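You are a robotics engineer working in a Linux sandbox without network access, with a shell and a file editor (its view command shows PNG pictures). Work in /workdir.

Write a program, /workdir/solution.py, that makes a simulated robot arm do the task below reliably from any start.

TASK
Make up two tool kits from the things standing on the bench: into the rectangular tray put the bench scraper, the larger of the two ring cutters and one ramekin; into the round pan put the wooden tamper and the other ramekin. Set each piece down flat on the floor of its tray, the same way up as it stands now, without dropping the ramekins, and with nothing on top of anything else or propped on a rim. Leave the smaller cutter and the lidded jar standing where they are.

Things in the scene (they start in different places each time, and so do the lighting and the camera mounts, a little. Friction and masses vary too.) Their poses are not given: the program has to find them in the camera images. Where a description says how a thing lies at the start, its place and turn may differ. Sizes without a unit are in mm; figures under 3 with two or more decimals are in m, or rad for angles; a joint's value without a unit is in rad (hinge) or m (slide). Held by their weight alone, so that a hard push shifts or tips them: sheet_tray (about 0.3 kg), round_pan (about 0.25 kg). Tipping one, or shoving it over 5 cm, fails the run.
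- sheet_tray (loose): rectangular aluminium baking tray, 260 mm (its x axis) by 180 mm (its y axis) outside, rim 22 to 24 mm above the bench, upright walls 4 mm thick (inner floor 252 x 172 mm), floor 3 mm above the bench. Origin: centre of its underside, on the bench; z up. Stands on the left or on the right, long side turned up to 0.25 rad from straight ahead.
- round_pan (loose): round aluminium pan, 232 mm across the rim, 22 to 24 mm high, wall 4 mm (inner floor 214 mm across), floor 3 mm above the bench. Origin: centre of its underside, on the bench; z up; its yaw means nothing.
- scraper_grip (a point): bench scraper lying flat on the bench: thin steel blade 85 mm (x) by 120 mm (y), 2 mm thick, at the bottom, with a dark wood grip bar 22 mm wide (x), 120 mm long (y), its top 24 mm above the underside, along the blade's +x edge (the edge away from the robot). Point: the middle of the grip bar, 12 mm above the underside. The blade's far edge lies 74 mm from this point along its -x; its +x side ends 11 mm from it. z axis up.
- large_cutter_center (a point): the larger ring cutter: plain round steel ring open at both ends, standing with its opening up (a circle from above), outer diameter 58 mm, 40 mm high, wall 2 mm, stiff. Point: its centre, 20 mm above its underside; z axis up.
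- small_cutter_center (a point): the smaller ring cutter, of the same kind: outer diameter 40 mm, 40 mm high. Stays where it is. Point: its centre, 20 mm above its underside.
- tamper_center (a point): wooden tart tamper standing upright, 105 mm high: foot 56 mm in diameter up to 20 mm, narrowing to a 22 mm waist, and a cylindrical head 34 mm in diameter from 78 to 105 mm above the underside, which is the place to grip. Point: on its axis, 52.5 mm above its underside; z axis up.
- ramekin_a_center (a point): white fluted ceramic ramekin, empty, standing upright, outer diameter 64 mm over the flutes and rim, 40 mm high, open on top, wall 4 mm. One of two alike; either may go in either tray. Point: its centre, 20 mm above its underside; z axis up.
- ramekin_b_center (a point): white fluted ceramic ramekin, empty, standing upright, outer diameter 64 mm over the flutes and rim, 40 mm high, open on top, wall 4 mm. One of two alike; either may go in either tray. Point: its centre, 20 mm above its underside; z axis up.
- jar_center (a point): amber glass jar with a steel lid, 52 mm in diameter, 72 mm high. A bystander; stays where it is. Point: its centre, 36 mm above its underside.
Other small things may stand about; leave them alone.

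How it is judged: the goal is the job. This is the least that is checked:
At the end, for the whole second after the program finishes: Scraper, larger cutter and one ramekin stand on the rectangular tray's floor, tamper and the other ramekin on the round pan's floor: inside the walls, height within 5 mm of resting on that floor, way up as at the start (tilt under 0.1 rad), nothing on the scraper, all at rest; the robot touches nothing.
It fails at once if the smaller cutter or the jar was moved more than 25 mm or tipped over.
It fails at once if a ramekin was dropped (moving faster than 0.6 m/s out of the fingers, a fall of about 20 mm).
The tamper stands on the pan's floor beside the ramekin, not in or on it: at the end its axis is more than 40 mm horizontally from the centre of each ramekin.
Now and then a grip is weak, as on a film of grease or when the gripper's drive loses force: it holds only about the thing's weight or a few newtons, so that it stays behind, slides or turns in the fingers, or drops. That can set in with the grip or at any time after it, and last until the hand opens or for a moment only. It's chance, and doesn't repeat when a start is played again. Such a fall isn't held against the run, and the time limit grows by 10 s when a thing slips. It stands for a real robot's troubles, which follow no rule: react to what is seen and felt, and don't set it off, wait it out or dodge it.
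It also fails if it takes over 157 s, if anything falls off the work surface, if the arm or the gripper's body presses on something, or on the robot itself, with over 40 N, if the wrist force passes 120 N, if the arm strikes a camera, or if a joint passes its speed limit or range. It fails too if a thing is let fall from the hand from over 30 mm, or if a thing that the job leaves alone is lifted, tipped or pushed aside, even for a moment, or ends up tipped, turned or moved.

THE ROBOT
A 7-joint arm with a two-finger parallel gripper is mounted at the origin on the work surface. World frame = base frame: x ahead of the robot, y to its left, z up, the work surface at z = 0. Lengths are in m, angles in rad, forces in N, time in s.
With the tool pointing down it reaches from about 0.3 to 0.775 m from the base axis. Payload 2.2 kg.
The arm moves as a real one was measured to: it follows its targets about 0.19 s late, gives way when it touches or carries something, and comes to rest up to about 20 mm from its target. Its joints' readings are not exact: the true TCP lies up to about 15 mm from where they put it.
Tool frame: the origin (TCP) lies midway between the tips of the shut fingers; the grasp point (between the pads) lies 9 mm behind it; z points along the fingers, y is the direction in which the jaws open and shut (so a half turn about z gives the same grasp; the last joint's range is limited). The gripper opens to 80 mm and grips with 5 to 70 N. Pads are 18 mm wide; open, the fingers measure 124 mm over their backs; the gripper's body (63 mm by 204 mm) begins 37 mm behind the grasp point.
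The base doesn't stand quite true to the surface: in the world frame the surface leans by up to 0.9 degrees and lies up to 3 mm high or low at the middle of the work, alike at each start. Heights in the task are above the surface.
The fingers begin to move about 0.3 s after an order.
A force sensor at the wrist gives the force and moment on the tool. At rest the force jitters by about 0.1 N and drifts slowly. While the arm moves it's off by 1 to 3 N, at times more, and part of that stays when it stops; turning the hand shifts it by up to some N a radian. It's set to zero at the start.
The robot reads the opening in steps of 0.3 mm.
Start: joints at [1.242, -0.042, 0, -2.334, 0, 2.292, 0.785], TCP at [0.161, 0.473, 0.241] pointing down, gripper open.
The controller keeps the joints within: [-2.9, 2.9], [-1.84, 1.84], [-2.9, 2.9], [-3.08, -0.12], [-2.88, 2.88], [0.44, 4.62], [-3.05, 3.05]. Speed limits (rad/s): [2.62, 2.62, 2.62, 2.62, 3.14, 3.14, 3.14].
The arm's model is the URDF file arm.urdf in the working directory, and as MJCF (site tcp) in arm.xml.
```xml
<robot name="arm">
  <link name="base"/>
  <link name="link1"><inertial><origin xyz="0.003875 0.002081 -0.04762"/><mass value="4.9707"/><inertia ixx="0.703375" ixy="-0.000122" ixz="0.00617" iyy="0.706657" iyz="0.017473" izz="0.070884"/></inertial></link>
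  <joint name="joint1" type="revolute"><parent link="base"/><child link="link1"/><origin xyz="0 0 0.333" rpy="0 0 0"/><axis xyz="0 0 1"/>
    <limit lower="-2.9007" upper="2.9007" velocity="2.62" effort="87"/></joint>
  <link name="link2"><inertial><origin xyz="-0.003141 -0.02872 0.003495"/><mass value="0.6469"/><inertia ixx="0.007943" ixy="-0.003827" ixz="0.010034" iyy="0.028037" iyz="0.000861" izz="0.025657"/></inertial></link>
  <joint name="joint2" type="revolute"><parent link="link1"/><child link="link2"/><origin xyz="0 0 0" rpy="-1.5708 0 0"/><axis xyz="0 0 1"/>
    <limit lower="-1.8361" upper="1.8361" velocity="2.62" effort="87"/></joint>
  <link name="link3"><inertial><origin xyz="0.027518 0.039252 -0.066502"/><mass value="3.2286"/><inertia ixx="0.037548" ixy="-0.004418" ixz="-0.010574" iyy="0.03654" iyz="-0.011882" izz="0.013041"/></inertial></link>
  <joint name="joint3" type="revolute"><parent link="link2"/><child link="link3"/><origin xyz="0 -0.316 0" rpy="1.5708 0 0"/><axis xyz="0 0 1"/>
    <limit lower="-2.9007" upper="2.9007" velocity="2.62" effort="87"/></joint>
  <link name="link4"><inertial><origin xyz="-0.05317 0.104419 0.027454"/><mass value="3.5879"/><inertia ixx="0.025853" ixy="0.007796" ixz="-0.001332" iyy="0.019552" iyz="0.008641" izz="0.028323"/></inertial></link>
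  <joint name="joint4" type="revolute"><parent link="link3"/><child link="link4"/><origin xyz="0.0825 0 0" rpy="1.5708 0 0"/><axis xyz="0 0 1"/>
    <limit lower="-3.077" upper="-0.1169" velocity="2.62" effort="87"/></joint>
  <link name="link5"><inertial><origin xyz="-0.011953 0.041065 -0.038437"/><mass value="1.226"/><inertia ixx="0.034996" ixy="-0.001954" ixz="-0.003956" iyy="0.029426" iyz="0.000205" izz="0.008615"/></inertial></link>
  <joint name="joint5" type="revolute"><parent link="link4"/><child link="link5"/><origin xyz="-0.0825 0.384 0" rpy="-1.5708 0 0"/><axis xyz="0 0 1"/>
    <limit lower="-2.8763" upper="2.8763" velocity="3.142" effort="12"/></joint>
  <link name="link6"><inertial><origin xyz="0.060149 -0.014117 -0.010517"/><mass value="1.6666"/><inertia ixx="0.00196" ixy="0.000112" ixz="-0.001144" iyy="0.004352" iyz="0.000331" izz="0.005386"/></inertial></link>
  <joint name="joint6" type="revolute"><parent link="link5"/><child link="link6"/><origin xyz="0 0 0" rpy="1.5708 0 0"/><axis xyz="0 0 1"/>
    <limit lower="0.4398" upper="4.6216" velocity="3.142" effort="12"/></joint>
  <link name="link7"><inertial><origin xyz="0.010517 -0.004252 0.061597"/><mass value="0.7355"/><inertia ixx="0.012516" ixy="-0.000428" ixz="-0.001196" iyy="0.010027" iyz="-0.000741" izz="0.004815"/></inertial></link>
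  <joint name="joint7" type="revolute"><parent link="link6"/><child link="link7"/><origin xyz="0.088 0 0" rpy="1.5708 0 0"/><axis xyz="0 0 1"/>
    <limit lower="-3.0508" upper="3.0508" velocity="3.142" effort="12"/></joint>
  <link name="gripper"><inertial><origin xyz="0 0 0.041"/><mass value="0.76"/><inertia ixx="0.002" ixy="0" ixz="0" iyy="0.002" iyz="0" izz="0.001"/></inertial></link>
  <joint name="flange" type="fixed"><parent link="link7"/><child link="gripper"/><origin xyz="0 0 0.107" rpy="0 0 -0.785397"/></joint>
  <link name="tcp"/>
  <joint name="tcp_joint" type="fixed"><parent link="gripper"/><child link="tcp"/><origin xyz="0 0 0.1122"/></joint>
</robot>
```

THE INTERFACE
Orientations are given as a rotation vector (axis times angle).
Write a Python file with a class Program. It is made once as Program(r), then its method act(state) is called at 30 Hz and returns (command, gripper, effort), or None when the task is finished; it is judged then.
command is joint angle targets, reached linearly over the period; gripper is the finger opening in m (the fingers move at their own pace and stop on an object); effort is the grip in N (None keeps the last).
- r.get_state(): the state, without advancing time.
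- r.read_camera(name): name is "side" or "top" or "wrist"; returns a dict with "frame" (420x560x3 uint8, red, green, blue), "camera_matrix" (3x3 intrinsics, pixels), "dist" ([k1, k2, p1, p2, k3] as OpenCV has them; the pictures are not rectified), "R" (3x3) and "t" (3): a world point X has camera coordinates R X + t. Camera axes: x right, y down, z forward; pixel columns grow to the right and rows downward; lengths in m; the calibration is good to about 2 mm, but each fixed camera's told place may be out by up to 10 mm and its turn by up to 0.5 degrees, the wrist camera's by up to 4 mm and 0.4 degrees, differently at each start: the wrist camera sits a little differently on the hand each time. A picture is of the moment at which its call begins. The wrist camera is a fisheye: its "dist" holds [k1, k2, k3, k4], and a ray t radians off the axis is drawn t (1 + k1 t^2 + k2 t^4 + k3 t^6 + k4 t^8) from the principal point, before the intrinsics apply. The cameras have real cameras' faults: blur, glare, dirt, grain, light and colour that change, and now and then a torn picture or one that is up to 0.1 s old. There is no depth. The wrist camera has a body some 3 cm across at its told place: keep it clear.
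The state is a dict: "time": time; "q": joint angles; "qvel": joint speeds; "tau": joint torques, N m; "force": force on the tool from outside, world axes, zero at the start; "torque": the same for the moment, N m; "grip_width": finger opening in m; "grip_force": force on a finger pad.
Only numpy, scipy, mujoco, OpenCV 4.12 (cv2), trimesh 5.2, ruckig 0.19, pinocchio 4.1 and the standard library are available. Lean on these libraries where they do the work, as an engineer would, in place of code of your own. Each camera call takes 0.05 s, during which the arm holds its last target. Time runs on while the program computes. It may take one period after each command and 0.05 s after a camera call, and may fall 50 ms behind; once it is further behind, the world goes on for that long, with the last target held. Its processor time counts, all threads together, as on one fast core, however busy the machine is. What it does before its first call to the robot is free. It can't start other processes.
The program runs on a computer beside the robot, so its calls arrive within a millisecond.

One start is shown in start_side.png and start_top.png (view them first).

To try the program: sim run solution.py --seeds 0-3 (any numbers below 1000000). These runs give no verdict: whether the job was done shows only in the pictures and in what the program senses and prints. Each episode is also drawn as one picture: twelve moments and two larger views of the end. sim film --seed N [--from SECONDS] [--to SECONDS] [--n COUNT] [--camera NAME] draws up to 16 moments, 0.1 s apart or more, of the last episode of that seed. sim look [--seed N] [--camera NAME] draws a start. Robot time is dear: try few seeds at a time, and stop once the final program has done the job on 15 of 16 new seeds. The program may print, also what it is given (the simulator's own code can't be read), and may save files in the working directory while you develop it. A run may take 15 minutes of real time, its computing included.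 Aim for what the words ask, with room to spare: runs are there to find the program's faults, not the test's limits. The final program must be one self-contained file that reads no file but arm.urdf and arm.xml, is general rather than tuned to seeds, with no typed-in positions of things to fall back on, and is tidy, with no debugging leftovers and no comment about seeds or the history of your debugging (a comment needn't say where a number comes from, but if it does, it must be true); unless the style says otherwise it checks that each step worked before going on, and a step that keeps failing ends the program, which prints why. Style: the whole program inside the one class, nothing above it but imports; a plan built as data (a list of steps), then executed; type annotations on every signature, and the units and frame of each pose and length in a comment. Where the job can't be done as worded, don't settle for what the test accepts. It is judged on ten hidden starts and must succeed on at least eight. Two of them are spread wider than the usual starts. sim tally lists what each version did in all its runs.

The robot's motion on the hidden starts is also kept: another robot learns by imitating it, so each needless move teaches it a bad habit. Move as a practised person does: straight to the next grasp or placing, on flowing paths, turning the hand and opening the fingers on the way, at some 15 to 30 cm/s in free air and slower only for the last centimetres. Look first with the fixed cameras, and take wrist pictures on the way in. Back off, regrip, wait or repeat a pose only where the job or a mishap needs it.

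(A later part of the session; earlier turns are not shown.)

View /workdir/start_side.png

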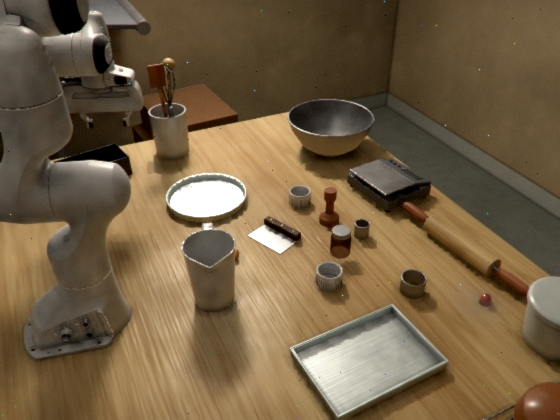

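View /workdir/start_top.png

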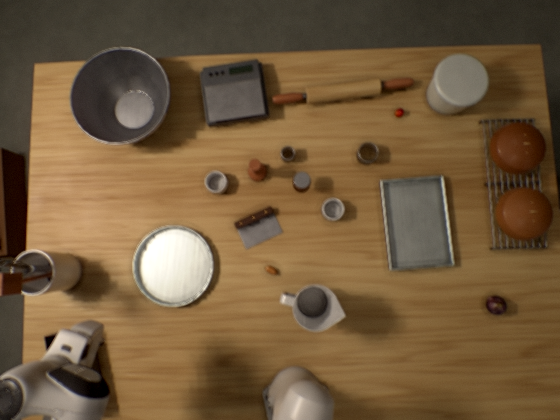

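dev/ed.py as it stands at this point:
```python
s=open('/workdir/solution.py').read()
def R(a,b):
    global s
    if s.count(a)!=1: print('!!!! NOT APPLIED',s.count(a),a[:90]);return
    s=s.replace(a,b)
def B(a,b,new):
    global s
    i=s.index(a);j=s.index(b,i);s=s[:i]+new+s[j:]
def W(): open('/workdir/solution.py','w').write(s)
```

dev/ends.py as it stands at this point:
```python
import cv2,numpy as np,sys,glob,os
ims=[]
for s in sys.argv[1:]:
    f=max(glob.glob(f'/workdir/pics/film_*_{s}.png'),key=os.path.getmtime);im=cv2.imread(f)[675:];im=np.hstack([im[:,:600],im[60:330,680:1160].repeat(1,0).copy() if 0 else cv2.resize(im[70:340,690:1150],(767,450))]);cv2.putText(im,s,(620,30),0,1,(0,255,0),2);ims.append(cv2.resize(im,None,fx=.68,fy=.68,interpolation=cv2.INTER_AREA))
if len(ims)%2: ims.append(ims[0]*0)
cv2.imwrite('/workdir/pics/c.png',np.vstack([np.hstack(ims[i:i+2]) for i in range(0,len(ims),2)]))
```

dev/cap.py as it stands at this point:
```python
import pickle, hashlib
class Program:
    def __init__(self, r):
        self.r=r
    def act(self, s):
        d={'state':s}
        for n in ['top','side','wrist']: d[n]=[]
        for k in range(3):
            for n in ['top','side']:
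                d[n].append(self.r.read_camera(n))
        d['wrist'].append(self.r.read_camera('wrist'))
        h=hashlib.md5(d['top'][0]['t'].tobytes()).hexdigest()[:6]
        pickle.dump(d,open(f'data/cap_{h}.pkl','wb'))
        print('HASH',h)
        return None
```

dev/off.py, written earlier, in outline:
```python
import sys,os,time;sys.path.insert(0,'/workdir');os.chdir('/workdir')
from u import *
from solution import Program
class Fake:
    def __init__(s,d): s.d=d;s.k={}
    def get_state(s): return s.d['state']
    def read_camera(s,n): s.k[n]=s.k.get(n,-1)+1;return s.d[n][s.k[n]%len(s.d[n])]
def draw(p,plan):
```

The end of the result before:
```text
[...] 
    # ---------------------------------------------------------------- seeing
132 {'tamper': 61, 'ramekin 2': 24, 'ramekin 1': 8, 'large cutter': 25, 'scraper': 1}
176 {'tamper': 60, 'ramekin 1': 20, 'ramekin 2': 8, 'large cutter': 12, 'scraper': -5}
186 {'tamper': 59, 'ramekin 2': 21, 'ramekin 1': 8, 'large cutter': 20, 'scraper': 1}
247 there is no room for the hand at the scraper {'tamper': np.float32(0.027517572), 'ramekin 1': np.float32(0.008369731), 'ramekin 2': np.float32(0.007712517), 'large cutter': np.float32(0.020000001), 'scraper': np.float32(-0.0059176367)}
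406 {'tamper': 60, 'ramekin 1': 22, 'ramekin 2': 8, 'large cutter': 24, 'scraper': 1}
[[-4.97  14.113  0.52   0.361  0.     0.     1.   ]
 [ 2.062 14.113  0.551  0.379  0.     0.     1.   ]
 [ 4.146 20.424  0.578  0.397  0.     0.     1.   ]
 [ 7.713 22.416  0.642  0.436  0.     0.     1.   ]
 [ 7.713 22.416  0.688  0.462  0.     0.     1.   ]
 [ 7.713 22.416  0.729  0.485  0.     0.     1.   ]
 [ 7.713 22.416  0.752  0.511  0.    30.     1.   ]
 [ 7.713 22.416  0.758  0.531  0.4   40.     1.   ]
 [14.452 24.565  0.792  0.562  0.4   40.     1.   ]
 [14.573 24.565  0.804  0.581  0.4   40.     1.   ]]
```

```bash
cd /workdir/dev; python3 - <<'E'
from ed import *
R('''        heights = (-above).max((1, 2), where=beside < berth[:, None, None], initial=points[:, 2].max())
''','''        in_the_way = beside < berth[:, None, None]
        heights = (-above).max((1, 2), where=in_the_way, initial=points[:, 2].max())
''')
R('only so much room (m) round the hand."""','only so much room (m) to spare."""')
R('''        inset = self.WALL[tray] + self.WALL_GAP + radius
''','''        inset = self.WALL[tray] + self.WALL_GAP + radius  # m, from the tray's outline
''')
W()
E
cd ..; sim run solution.py --seeds 100-107; python3 dev/ends.py 100 101 102 103 104 105 106 107
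```

View /workdir/pics/c.png

```text
seed 100: ran (41.33 s, 0.39 s of it while the program computed)
  peaks (forces smoothed over 0.04 s; joint_speed as a share of its limit): {'wrist_N': 6.73, 'joint_speed': 0.28}
  printed:
    Both kits are made up after 40.0 s.
seed 101: ran (36.85 s, 0.57 s of it while the program computed)
  peaks (forces smoothed over 0.04 s; joint_speed as a share of its limit): {'wrist_N': 7.51, 'joint_speed': 0.5}
  printed:
    Both kits are made up after 35.5 s.
seed 102: ran (42.52 s, 0.53 s of it while the program computed)
  peaks (forces smoothed over 0.04 s; joint_speed as a share of its limit): {'wrist_N': 7.11, 'joint_speed': 0.41}
  printed:
    19.0 s, place ramekin 1: it slipped out of the jaws.
    39.9 s, place scraper: it does not stand on the floor of the tray.
    Both kits are made up after 41.2 s.
seed 103: ran (41.06 s, 0.62 s of it while the program computed)
  peaks (forces smoothed over 0.04 s; joint_speed as a share of its limit): {'wrist_N': 6.24, 'joint_speed': 0.31}
  printed:
    Both kits are made up after 39.7 s.
seed 104: ran (38.9 s, 0.33 s of it while the program computed)
  peaks (forces smoothed over 0.04 s; joint_speed as a share of its limit): {'wrist_N': 9.65, 'joint_speed': 0.4}
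  printed:
    Both kits are made up after 37.6 s.
seed 105: ran (41.79 s, 0.38 s of it while the program computed)
  peaks (forces smoothed over 0.04 s; joint_speed as a share of its limit): {'wrist_N': 6.39, 'joint_speed': 0.3}
  printed:
    11.2 s, place ramekin 1: it slipped out of the jaws.
    Both kits are made up after 40.5 s.
seed 106: ran (41.27 s, 0.37 s of it while the program computed)
  peaks (forces smoothed over 0.04 s; joint_speed as a share of its limit): {'wrist_N': 6.14, 'joint_speed': 0.37}
  printed:
    Both kits are made up after 39.9 s.
seed 107: ran (40.0 s, 0.35 s of it while the program computed)
  peaks (forces smoothed over 0.04 s; joint_speed as a share of its limit): {'wrist_N': 7.95, 'joint_speed': 0.38}
  printed:
    Both kits are made up after 38.7 s.
seed 100 drawn, picture: /workdir/pics/film_45_100.png
seed 101 drawn, picture: /workdir/pics/film_45_101.png
seed 102 drawn, picture: /workdir/pics/film_45_102.png
seed 103 drawn, picture: /workdir/pics/film_45_103.png
seed 104 drawn, picture: /workdir/pics/film_45_104.png
seed 105 drawn, picture: /workdir/pics/film_45_105.png
seed 106 drawn, picture: /workdir/pics/film_45_106.png
seed 107 drawn, picture: /workdir/pics/film_45_107.png
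8 run
```

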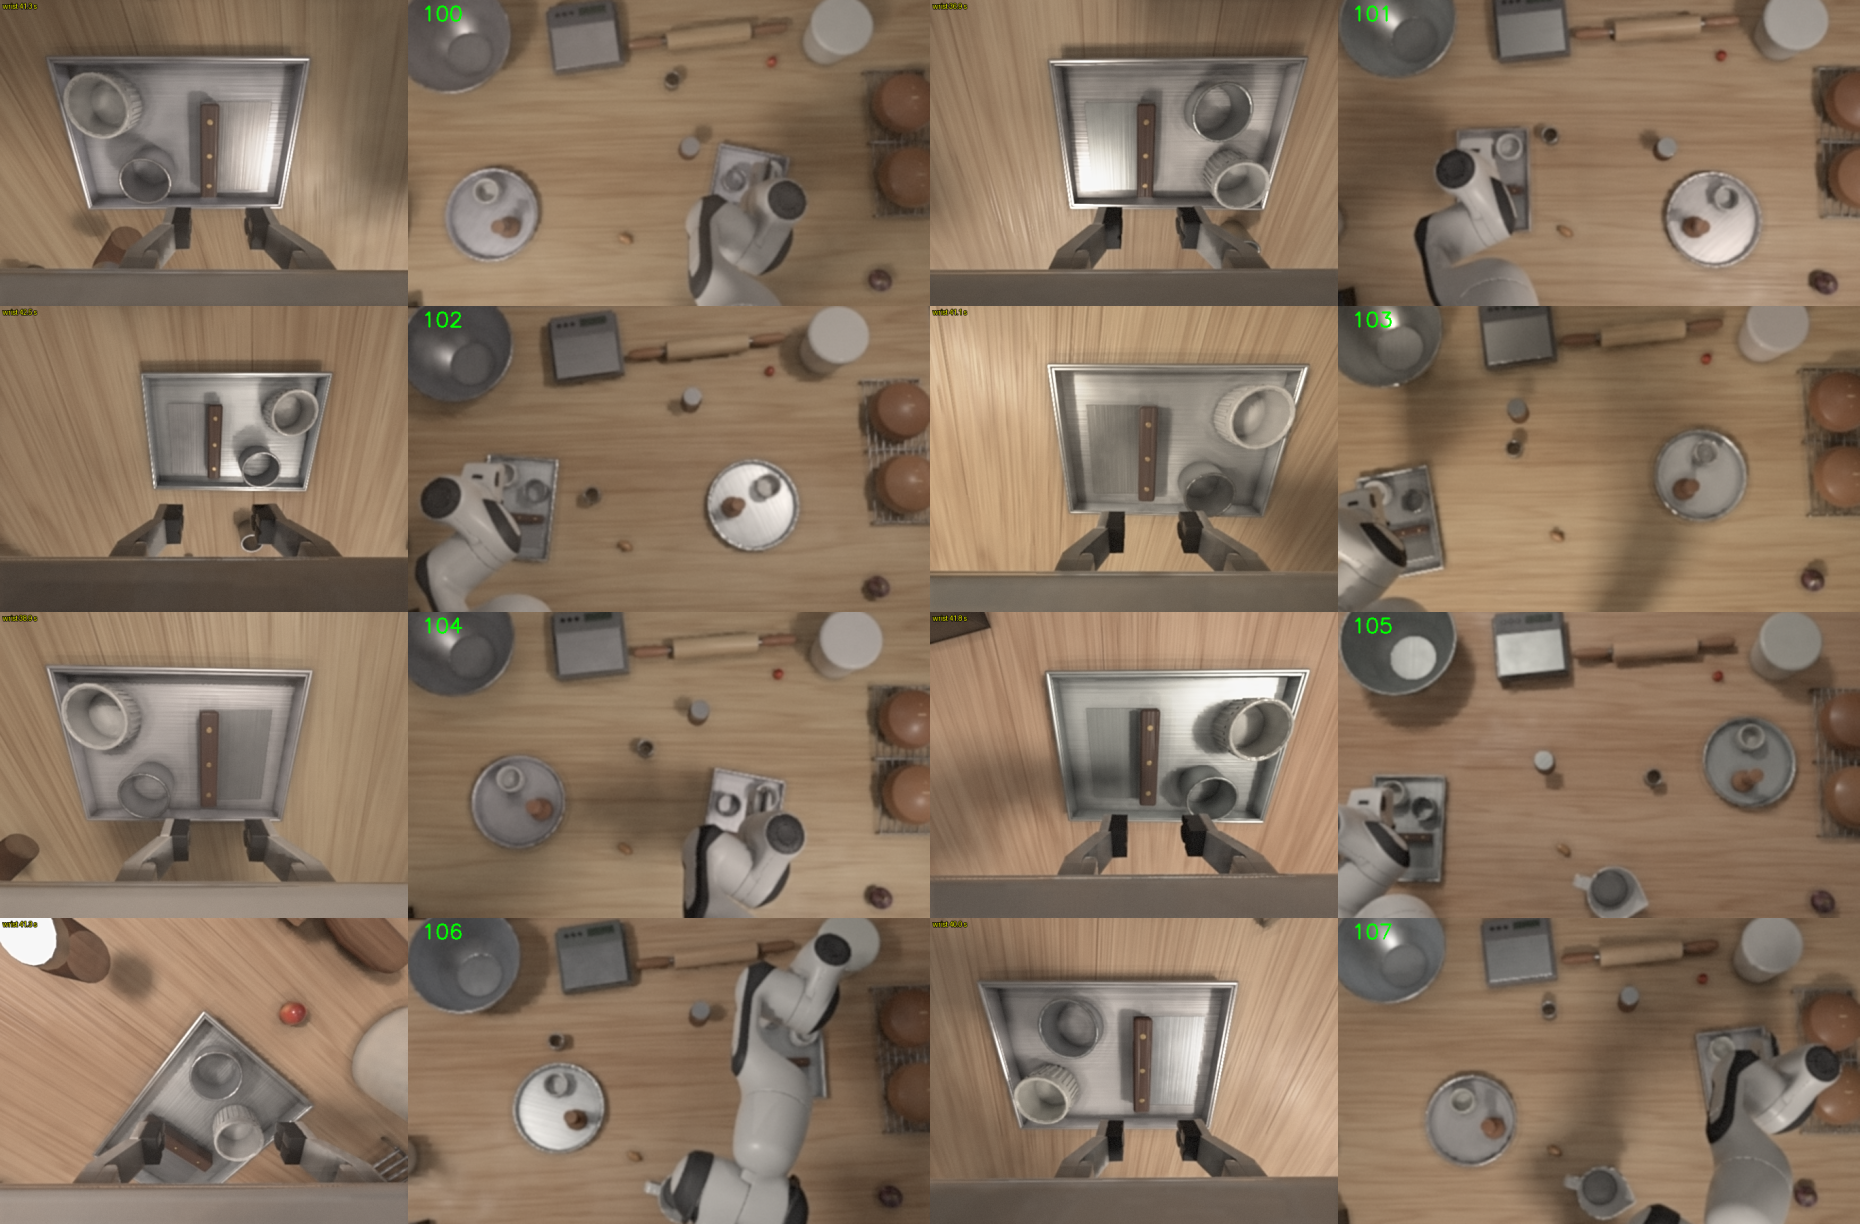

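```bash
cd /workdir; sim run solution.py --seeds 108-115; python3 dev/ends.py 108 109 110 111 112 113 114 115
```

View /workdir/pics/c.png

```text
seed 108: ran (41.88 s, 0.42 s of it while the program computed)
  peaks (forces smoothed over 0.04 s; joint_speed as a share of its limit): {'wrist_N': 5.9, 'joint_speed': 0.25}
  printed:
    Both kits are made up after 40.5 s.
seed 109: ran (43.34 s, 0.42 s of it while the program computed)
  peaks (forces smoothed over 0.04 s; joint_speed as a share of its limit): {'wrist_N': 8.39, 'joint_speed': 0.36}
  printed:
    34.9 s, place scraper: it slipped out of the jaws.
    Both kits are made up after 42.0 s.
seed 110: ran (40.34 s, 0.44 s of it while the program computed)
  peaks (forces smoothed over 0.04 s; joint_speed as a share of its limit): {'wrist_N': 7.18, 'joint_speed': 0.37}
  printed:
    Both kits are made up after 39.0 s.
seed 111: ran (41.98 s, 0.42 s of it while the program computed)
  peaks (forces smoothed over 0.04 s; joint_speed as a share of its limit): {'wrist_N': 6.47, 'joint_speed': 0.22}
  printed:
    32.9 s, place scraper: it slipped out of the jaws.
    Both kits are made up after 40.6 s.
seed 112: ran (39.53 s, 0.34 s of it while the program computed)
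  peaks (forces smoothed over 0.04 s; joint_speed as a share of its limit): {'wrist_N': 5.61, 'joint_speed': 0.51}
  printed:
    Both kits are made up after 38.2 s.
seed 113: ran (40.89 s, 0.54 s of it while the program computed)
  peaks (forces smoothed over 0.04 s; joint_speed as a share of its limit): {'wrist_N': 7.69, 'joint_speed': 0.32}
  printed:
    Both kits are made up after 39.6 s.
seed 114: ran (42.88 s, 0.42 s of it while the program computed)
  peaks (forces smoothed over 0.04 s; joint_speed as a share of its limit): {'wrist_N': 8.38, 'joint_speed': 0.28}
  printed:
    Both kits are made up after 41.5 s.
seed 115: ran (2.21 s, 0.61 s of it while the program computed)
  peaks (forces smoothed over 0.04 s; joint_speed as a share of its limit): {'wrist_N': 0.04, 'joint_speed': 0.0}
  printed:
    Stopped: the fixed cameras do not show the tamper.
seed 108 drawn, picture: /workdir/pics/film_53_108.png
seed 109 drawn, picture: /workdir/pics/film_53_109.png
seed 110 drawn, picture: /workdir/pics/film_53_110.png
seed 111 drawn, picture: /workdir/pics/film_53_111.png
seed 112 drawn, picture: /workdir/pics/film_53_112.png
seed 113 drawn, picture: /workdir/pics/film_53_113.png
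seed 114 drawn, picture: /workdir/pics/film_53_114.png
8 run
Traceback (most recent call last):
  File "/workdir/dev/ends.py", line 4, in <module>
    f=max(glob.glob(f'/workdir/pics/film_*_{s}.png'),key=os.path.getmtime);im=cv2.imread(f)[675:];im=np.hstack([im[:,:600],im[60:330,680:1160].repeat(1,0).copy() if 0 else cv2.resize(im[70:340,690:1150],(767,450))]);cv2.putText(im,s,(620,30),0,1,(0,255,0),2);ims.append(cv2.resize(im,None,fx=.68,fy=.68,interpolation=cv2.INTER_AREA))
ValueError: max() iterable argument is empty
```

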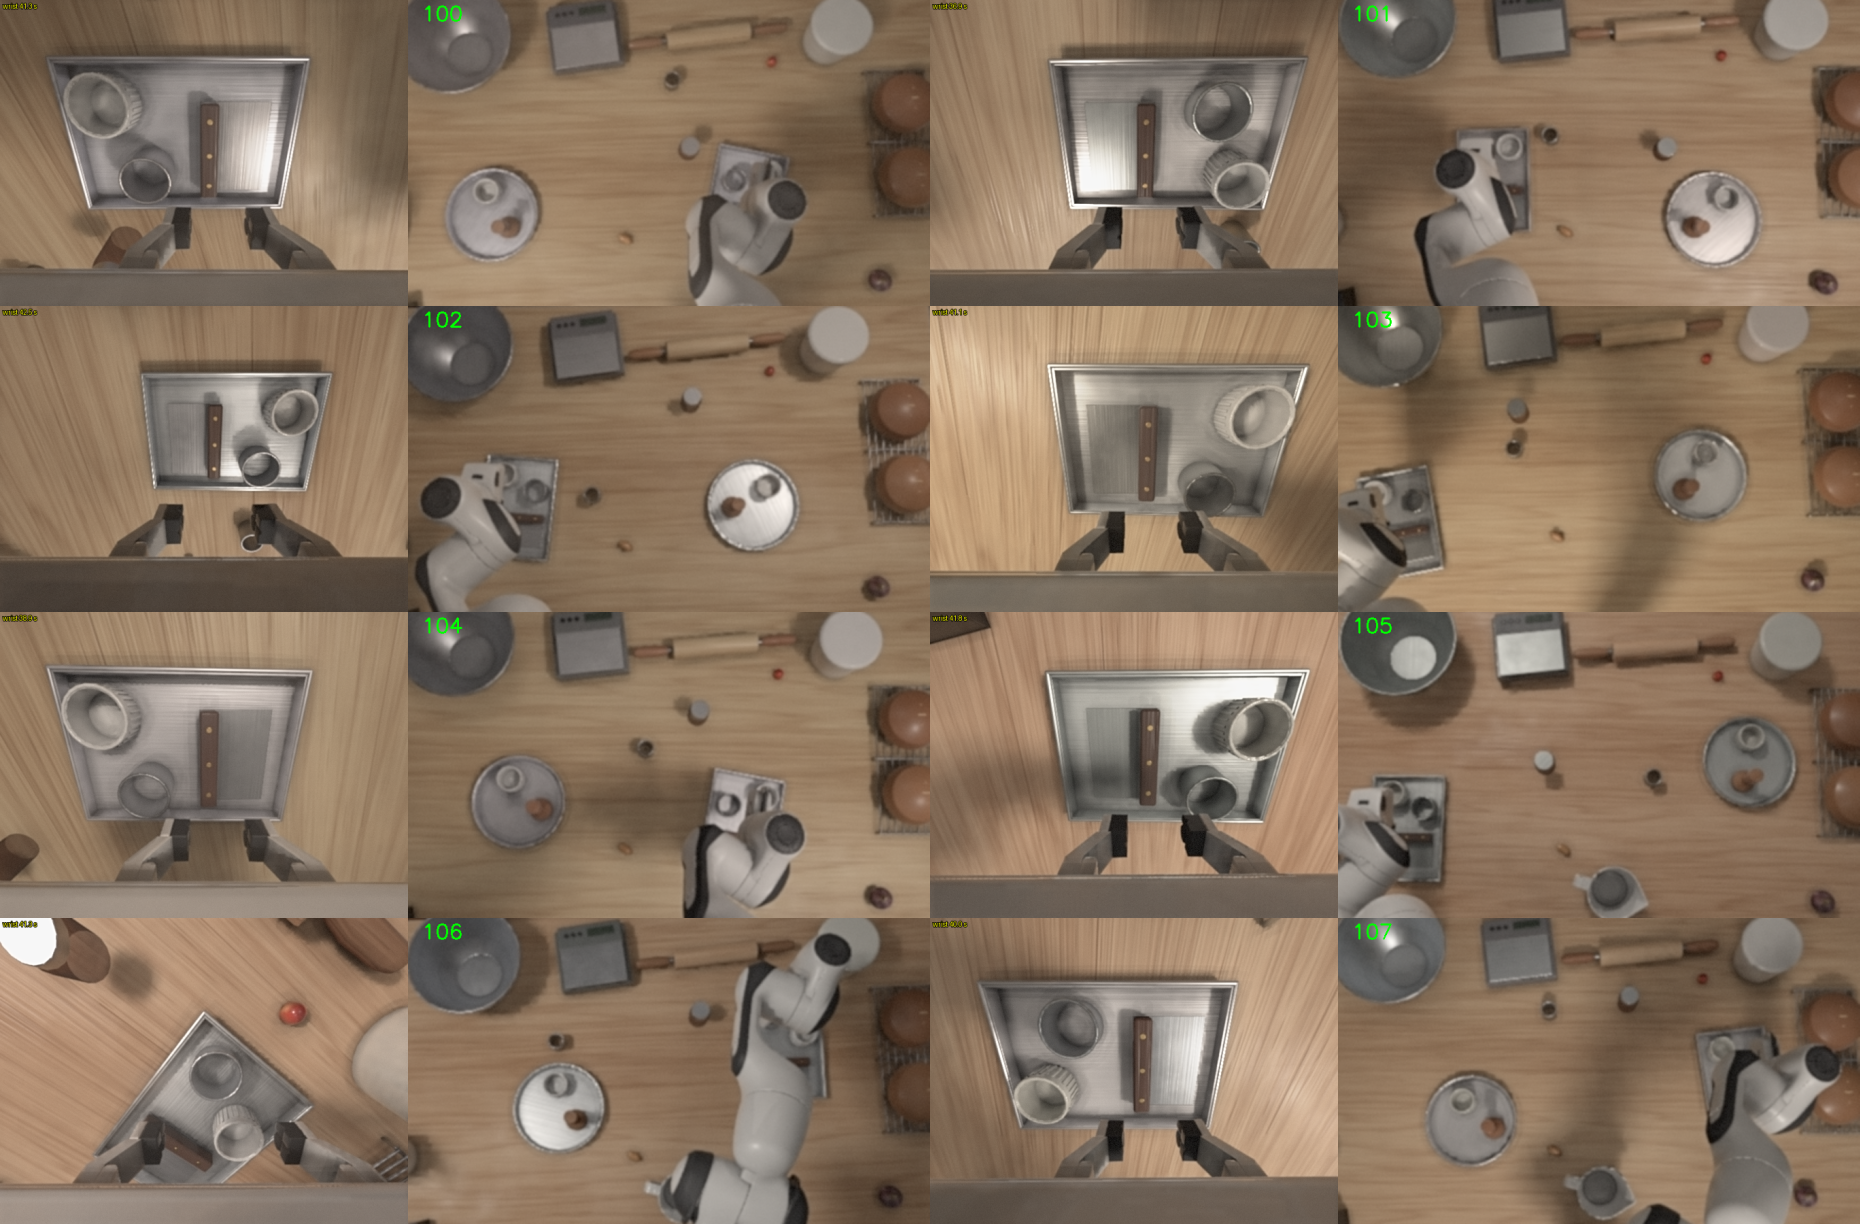

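```bash
cd /workdir; python3 dev/ends.py 108 109 110 111 112 113 114; sim run dev/cap.py --seeds 115 >/dev/null; mv data/cap_*.pkl data/s115.pkl; cd dev; cat > t5.py <<'E'
from off import *
d=load(115);p=Program(Fake(d));vs=[];f=p.look
def g(*a): v=f(*a);vs.append(v);return v
p.look=g
try: p.survey()
except Exception as e: print(e)
print(p.poses,p.side_shift)
cv2.imwrite('pics/a.png',cv2.resize(np.vstack([np.hstack([d[c][0]['frame'][...,::-1],np.uint8(v.sharp[...,[2]*3]*127+128)]) for c,v in zip(['top','side'],vs)]),None,fx=1.6,fy=1.6))
E
python3 t5.py
```

View /workdir/pics/a.png

View /workdir/pics/c.png

```text
{'tray': array([ 0.443, -0.287,  0.   ,  0.162]), 'pan': array([0.418, 0.426, 0.   , 0.   ]), 'scraper': array([ 0.511, -0.034,  0.   , -0.308]), 'ramekin 1': array([ 0.692, -0.064,  0.   ,  0.   ]), 'ramekin 2': array([0.607, 0.126, 0.   , 0.   ]), 'tamper': array([ 0.48 , -0.157,  0.   ,  0.   ]), 'jar': array([0.72 , 0.131, 0.   , 0.   ]), 'large cutter': array([ 0.687, -0.176,  0.   ,  0.   ]), 'small cutter': array([ 0.699, -0.264,  0.   ,  0.   ])} [ 0.007 -0.012  0.     0.   ]
```

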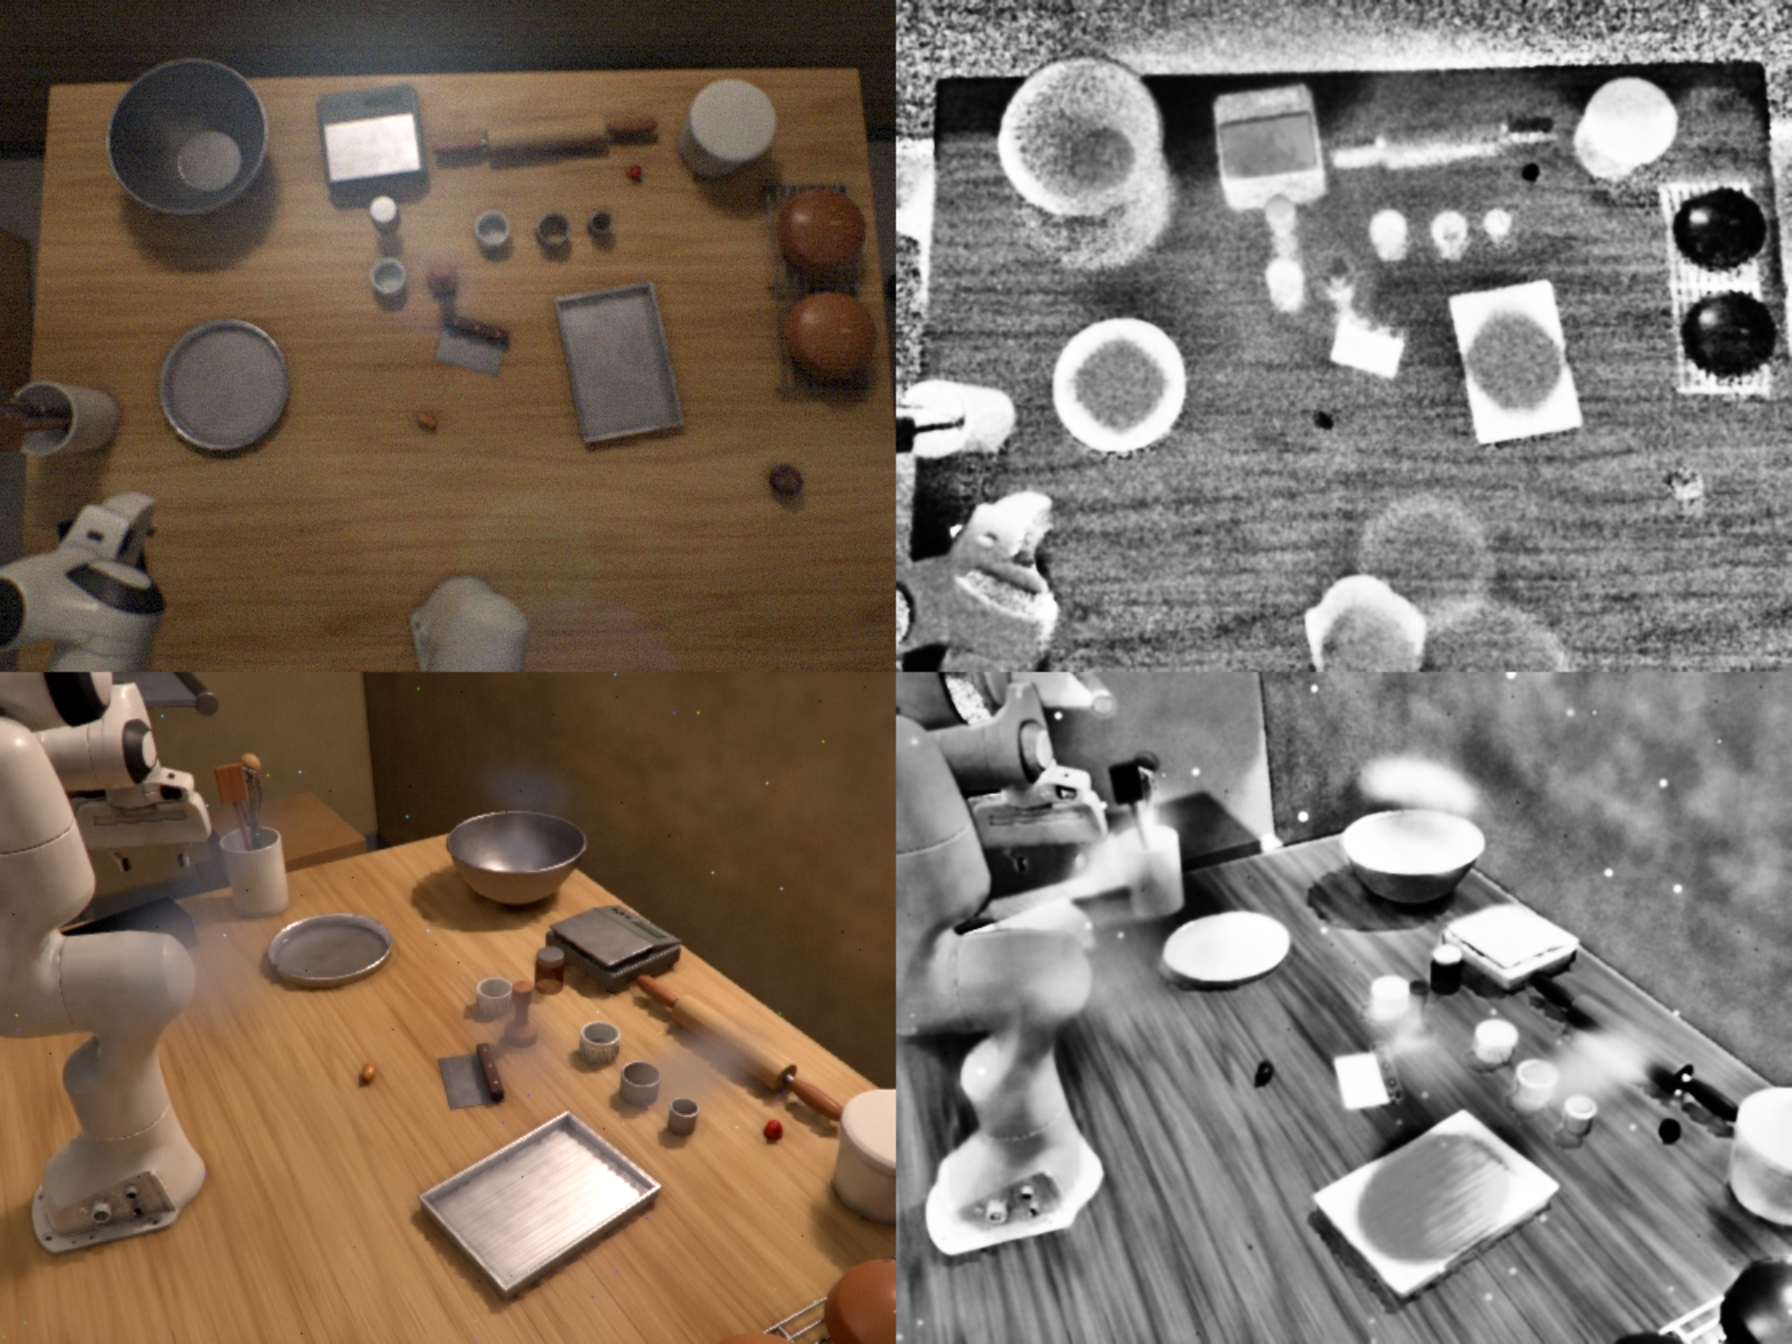

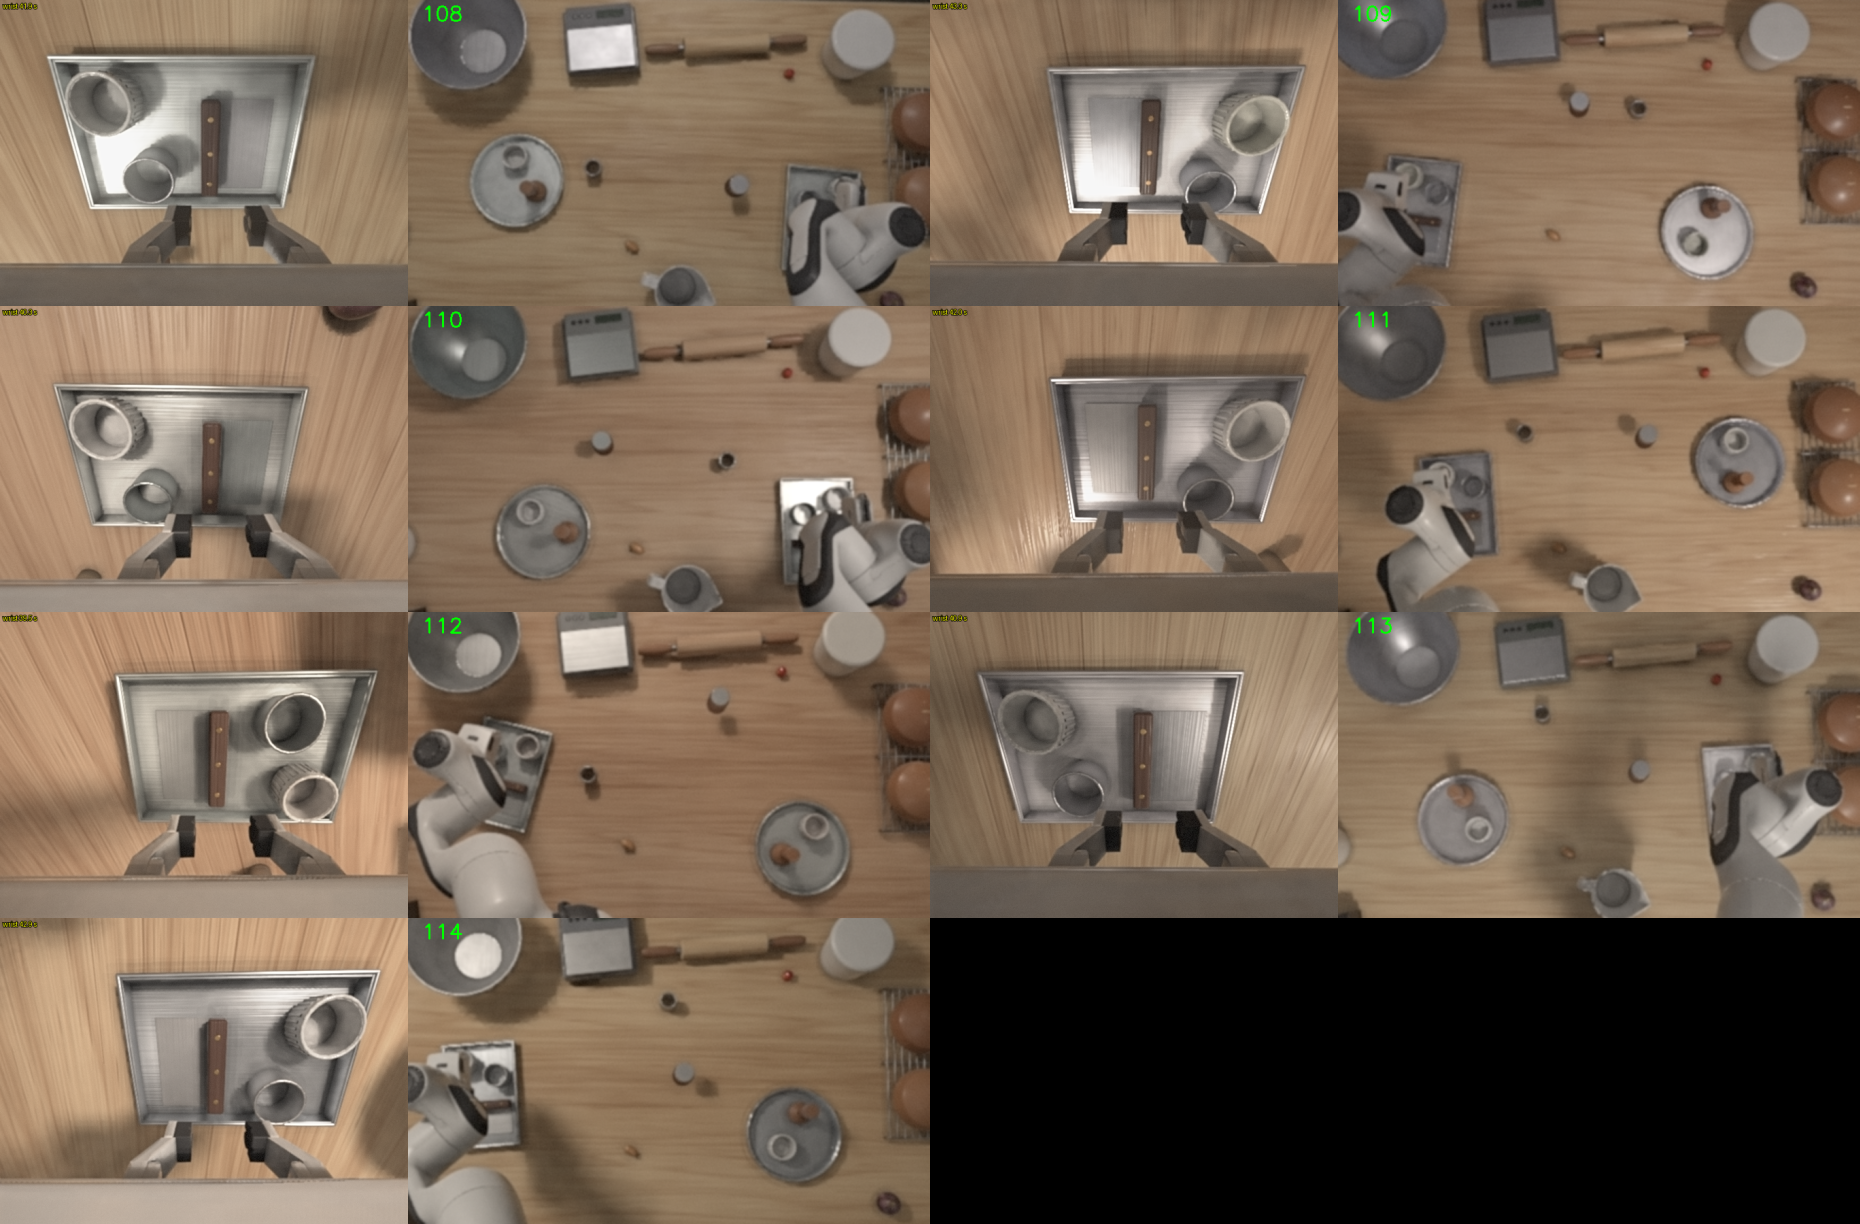

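```bash
cd /workdir/dev; cat > t6.py <<'E'
from off import *
def variant(p,mode):
    if mode==0: return
    for cam in ['top','side']:
        e,t=p.outlines['tamper',cam]
        if mode==1: t=t[:0]
        if mode==2:
            if cam=='side': x=np.vstack([p.line((0,y,.03),(0,y,.1),6) for y in(-.026,.026)]+[p.line((0,y,0),(0,y,.02),2) for y in(-.036,.036)])
            else: x=p.arc(.038,.03,16)
            t=np.vstack([t,np.c_[x[:,:3],np.full(len(x),.8/len(x))]]).astype('f4')
        p.outlines['tamper',cam]=(e,t)
for i in [115,*range(16)]:
    p=Program(Fake(load(i)));vs=[];f=p.look
    def g(*a): v=f(*a);vs.append(v);return v
    p.look=g;p.survey();top,side=vs;true=np.array([.612,.035,0,0]) if i==115 else p.poses['tamper'];o=[]
    xs,ys=np.arange(.3,.8,.005),np.arange(-.38,.38,.005);sp=p.grid(xs,ys,[0.],[0.]);free=np.all([p.distance(k,v,sp)>.02 for k,v in p.poses.items() if k!='tamper'],0)
    base=dict(p.outlines)
    for mode in range(3):
        p.outlines=dict(base);variant(p,mode)
        b=(p.match(top,'tamper',sp).reshape(len(xs),-1)+cv2.dilate(p.match(side,'tamper',sp+p.side_shift).reshape(len(xs),-1),np.ones((3,3)))).ravel();n=p.apart(sp,true)<.025
        o.append('%.2f/%.2f'%(b[n].max(),b[~n&free].max()))
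    print(i,o)
E
python3 t6.py
```

```text
115 ['0.47/0.80', '0.63/0.40', '0.70/0.75']
0 ['2.24/1.23', '1.31/0.54', '2.05/0.98']
1 ['2.32/1.02', '1.38/0.44', '2.25/0.84']
2 ['2.27/1.30', '1.34/0.50', '2.30/1.28']
3 ['2.02/1.23', '1.14/0.47', '1.92/1.00']
4 ['1.71/1.06', '1.00/0.45', '1.71/0.98']
5 ['2.31/1.22', '1.44/0.54', '2.22/1.04']
6 ['2.52/1.25', '1.52/0.40', '2.37/1.11']
7 ['2.16/1.22', '1.26/0.55', '2.02/0.89']
8 ['2.11/1.19', '1.20/0.45', '1.94/1.07']
9 ['1.67/1.12', '0.89/0.35', '1.38/0.84']
10 ['2.10/1.38', '1.22/0.59', '1.88/1.21']
11 ['2.26/1.18', '1.34/0.47', '2.09/1.02']
12 ['2.12/1.23', '1.20/0.52', '1.71/0.79']
13 ['1.53/0.94', '0.80/0.47', '1.52/0.95']
14 ['1.99/1.06', '1.16/0.60', '1.86/0.89']
15 ['2.15/0.97', '1.27/0.44', '2.04/0.79']
```

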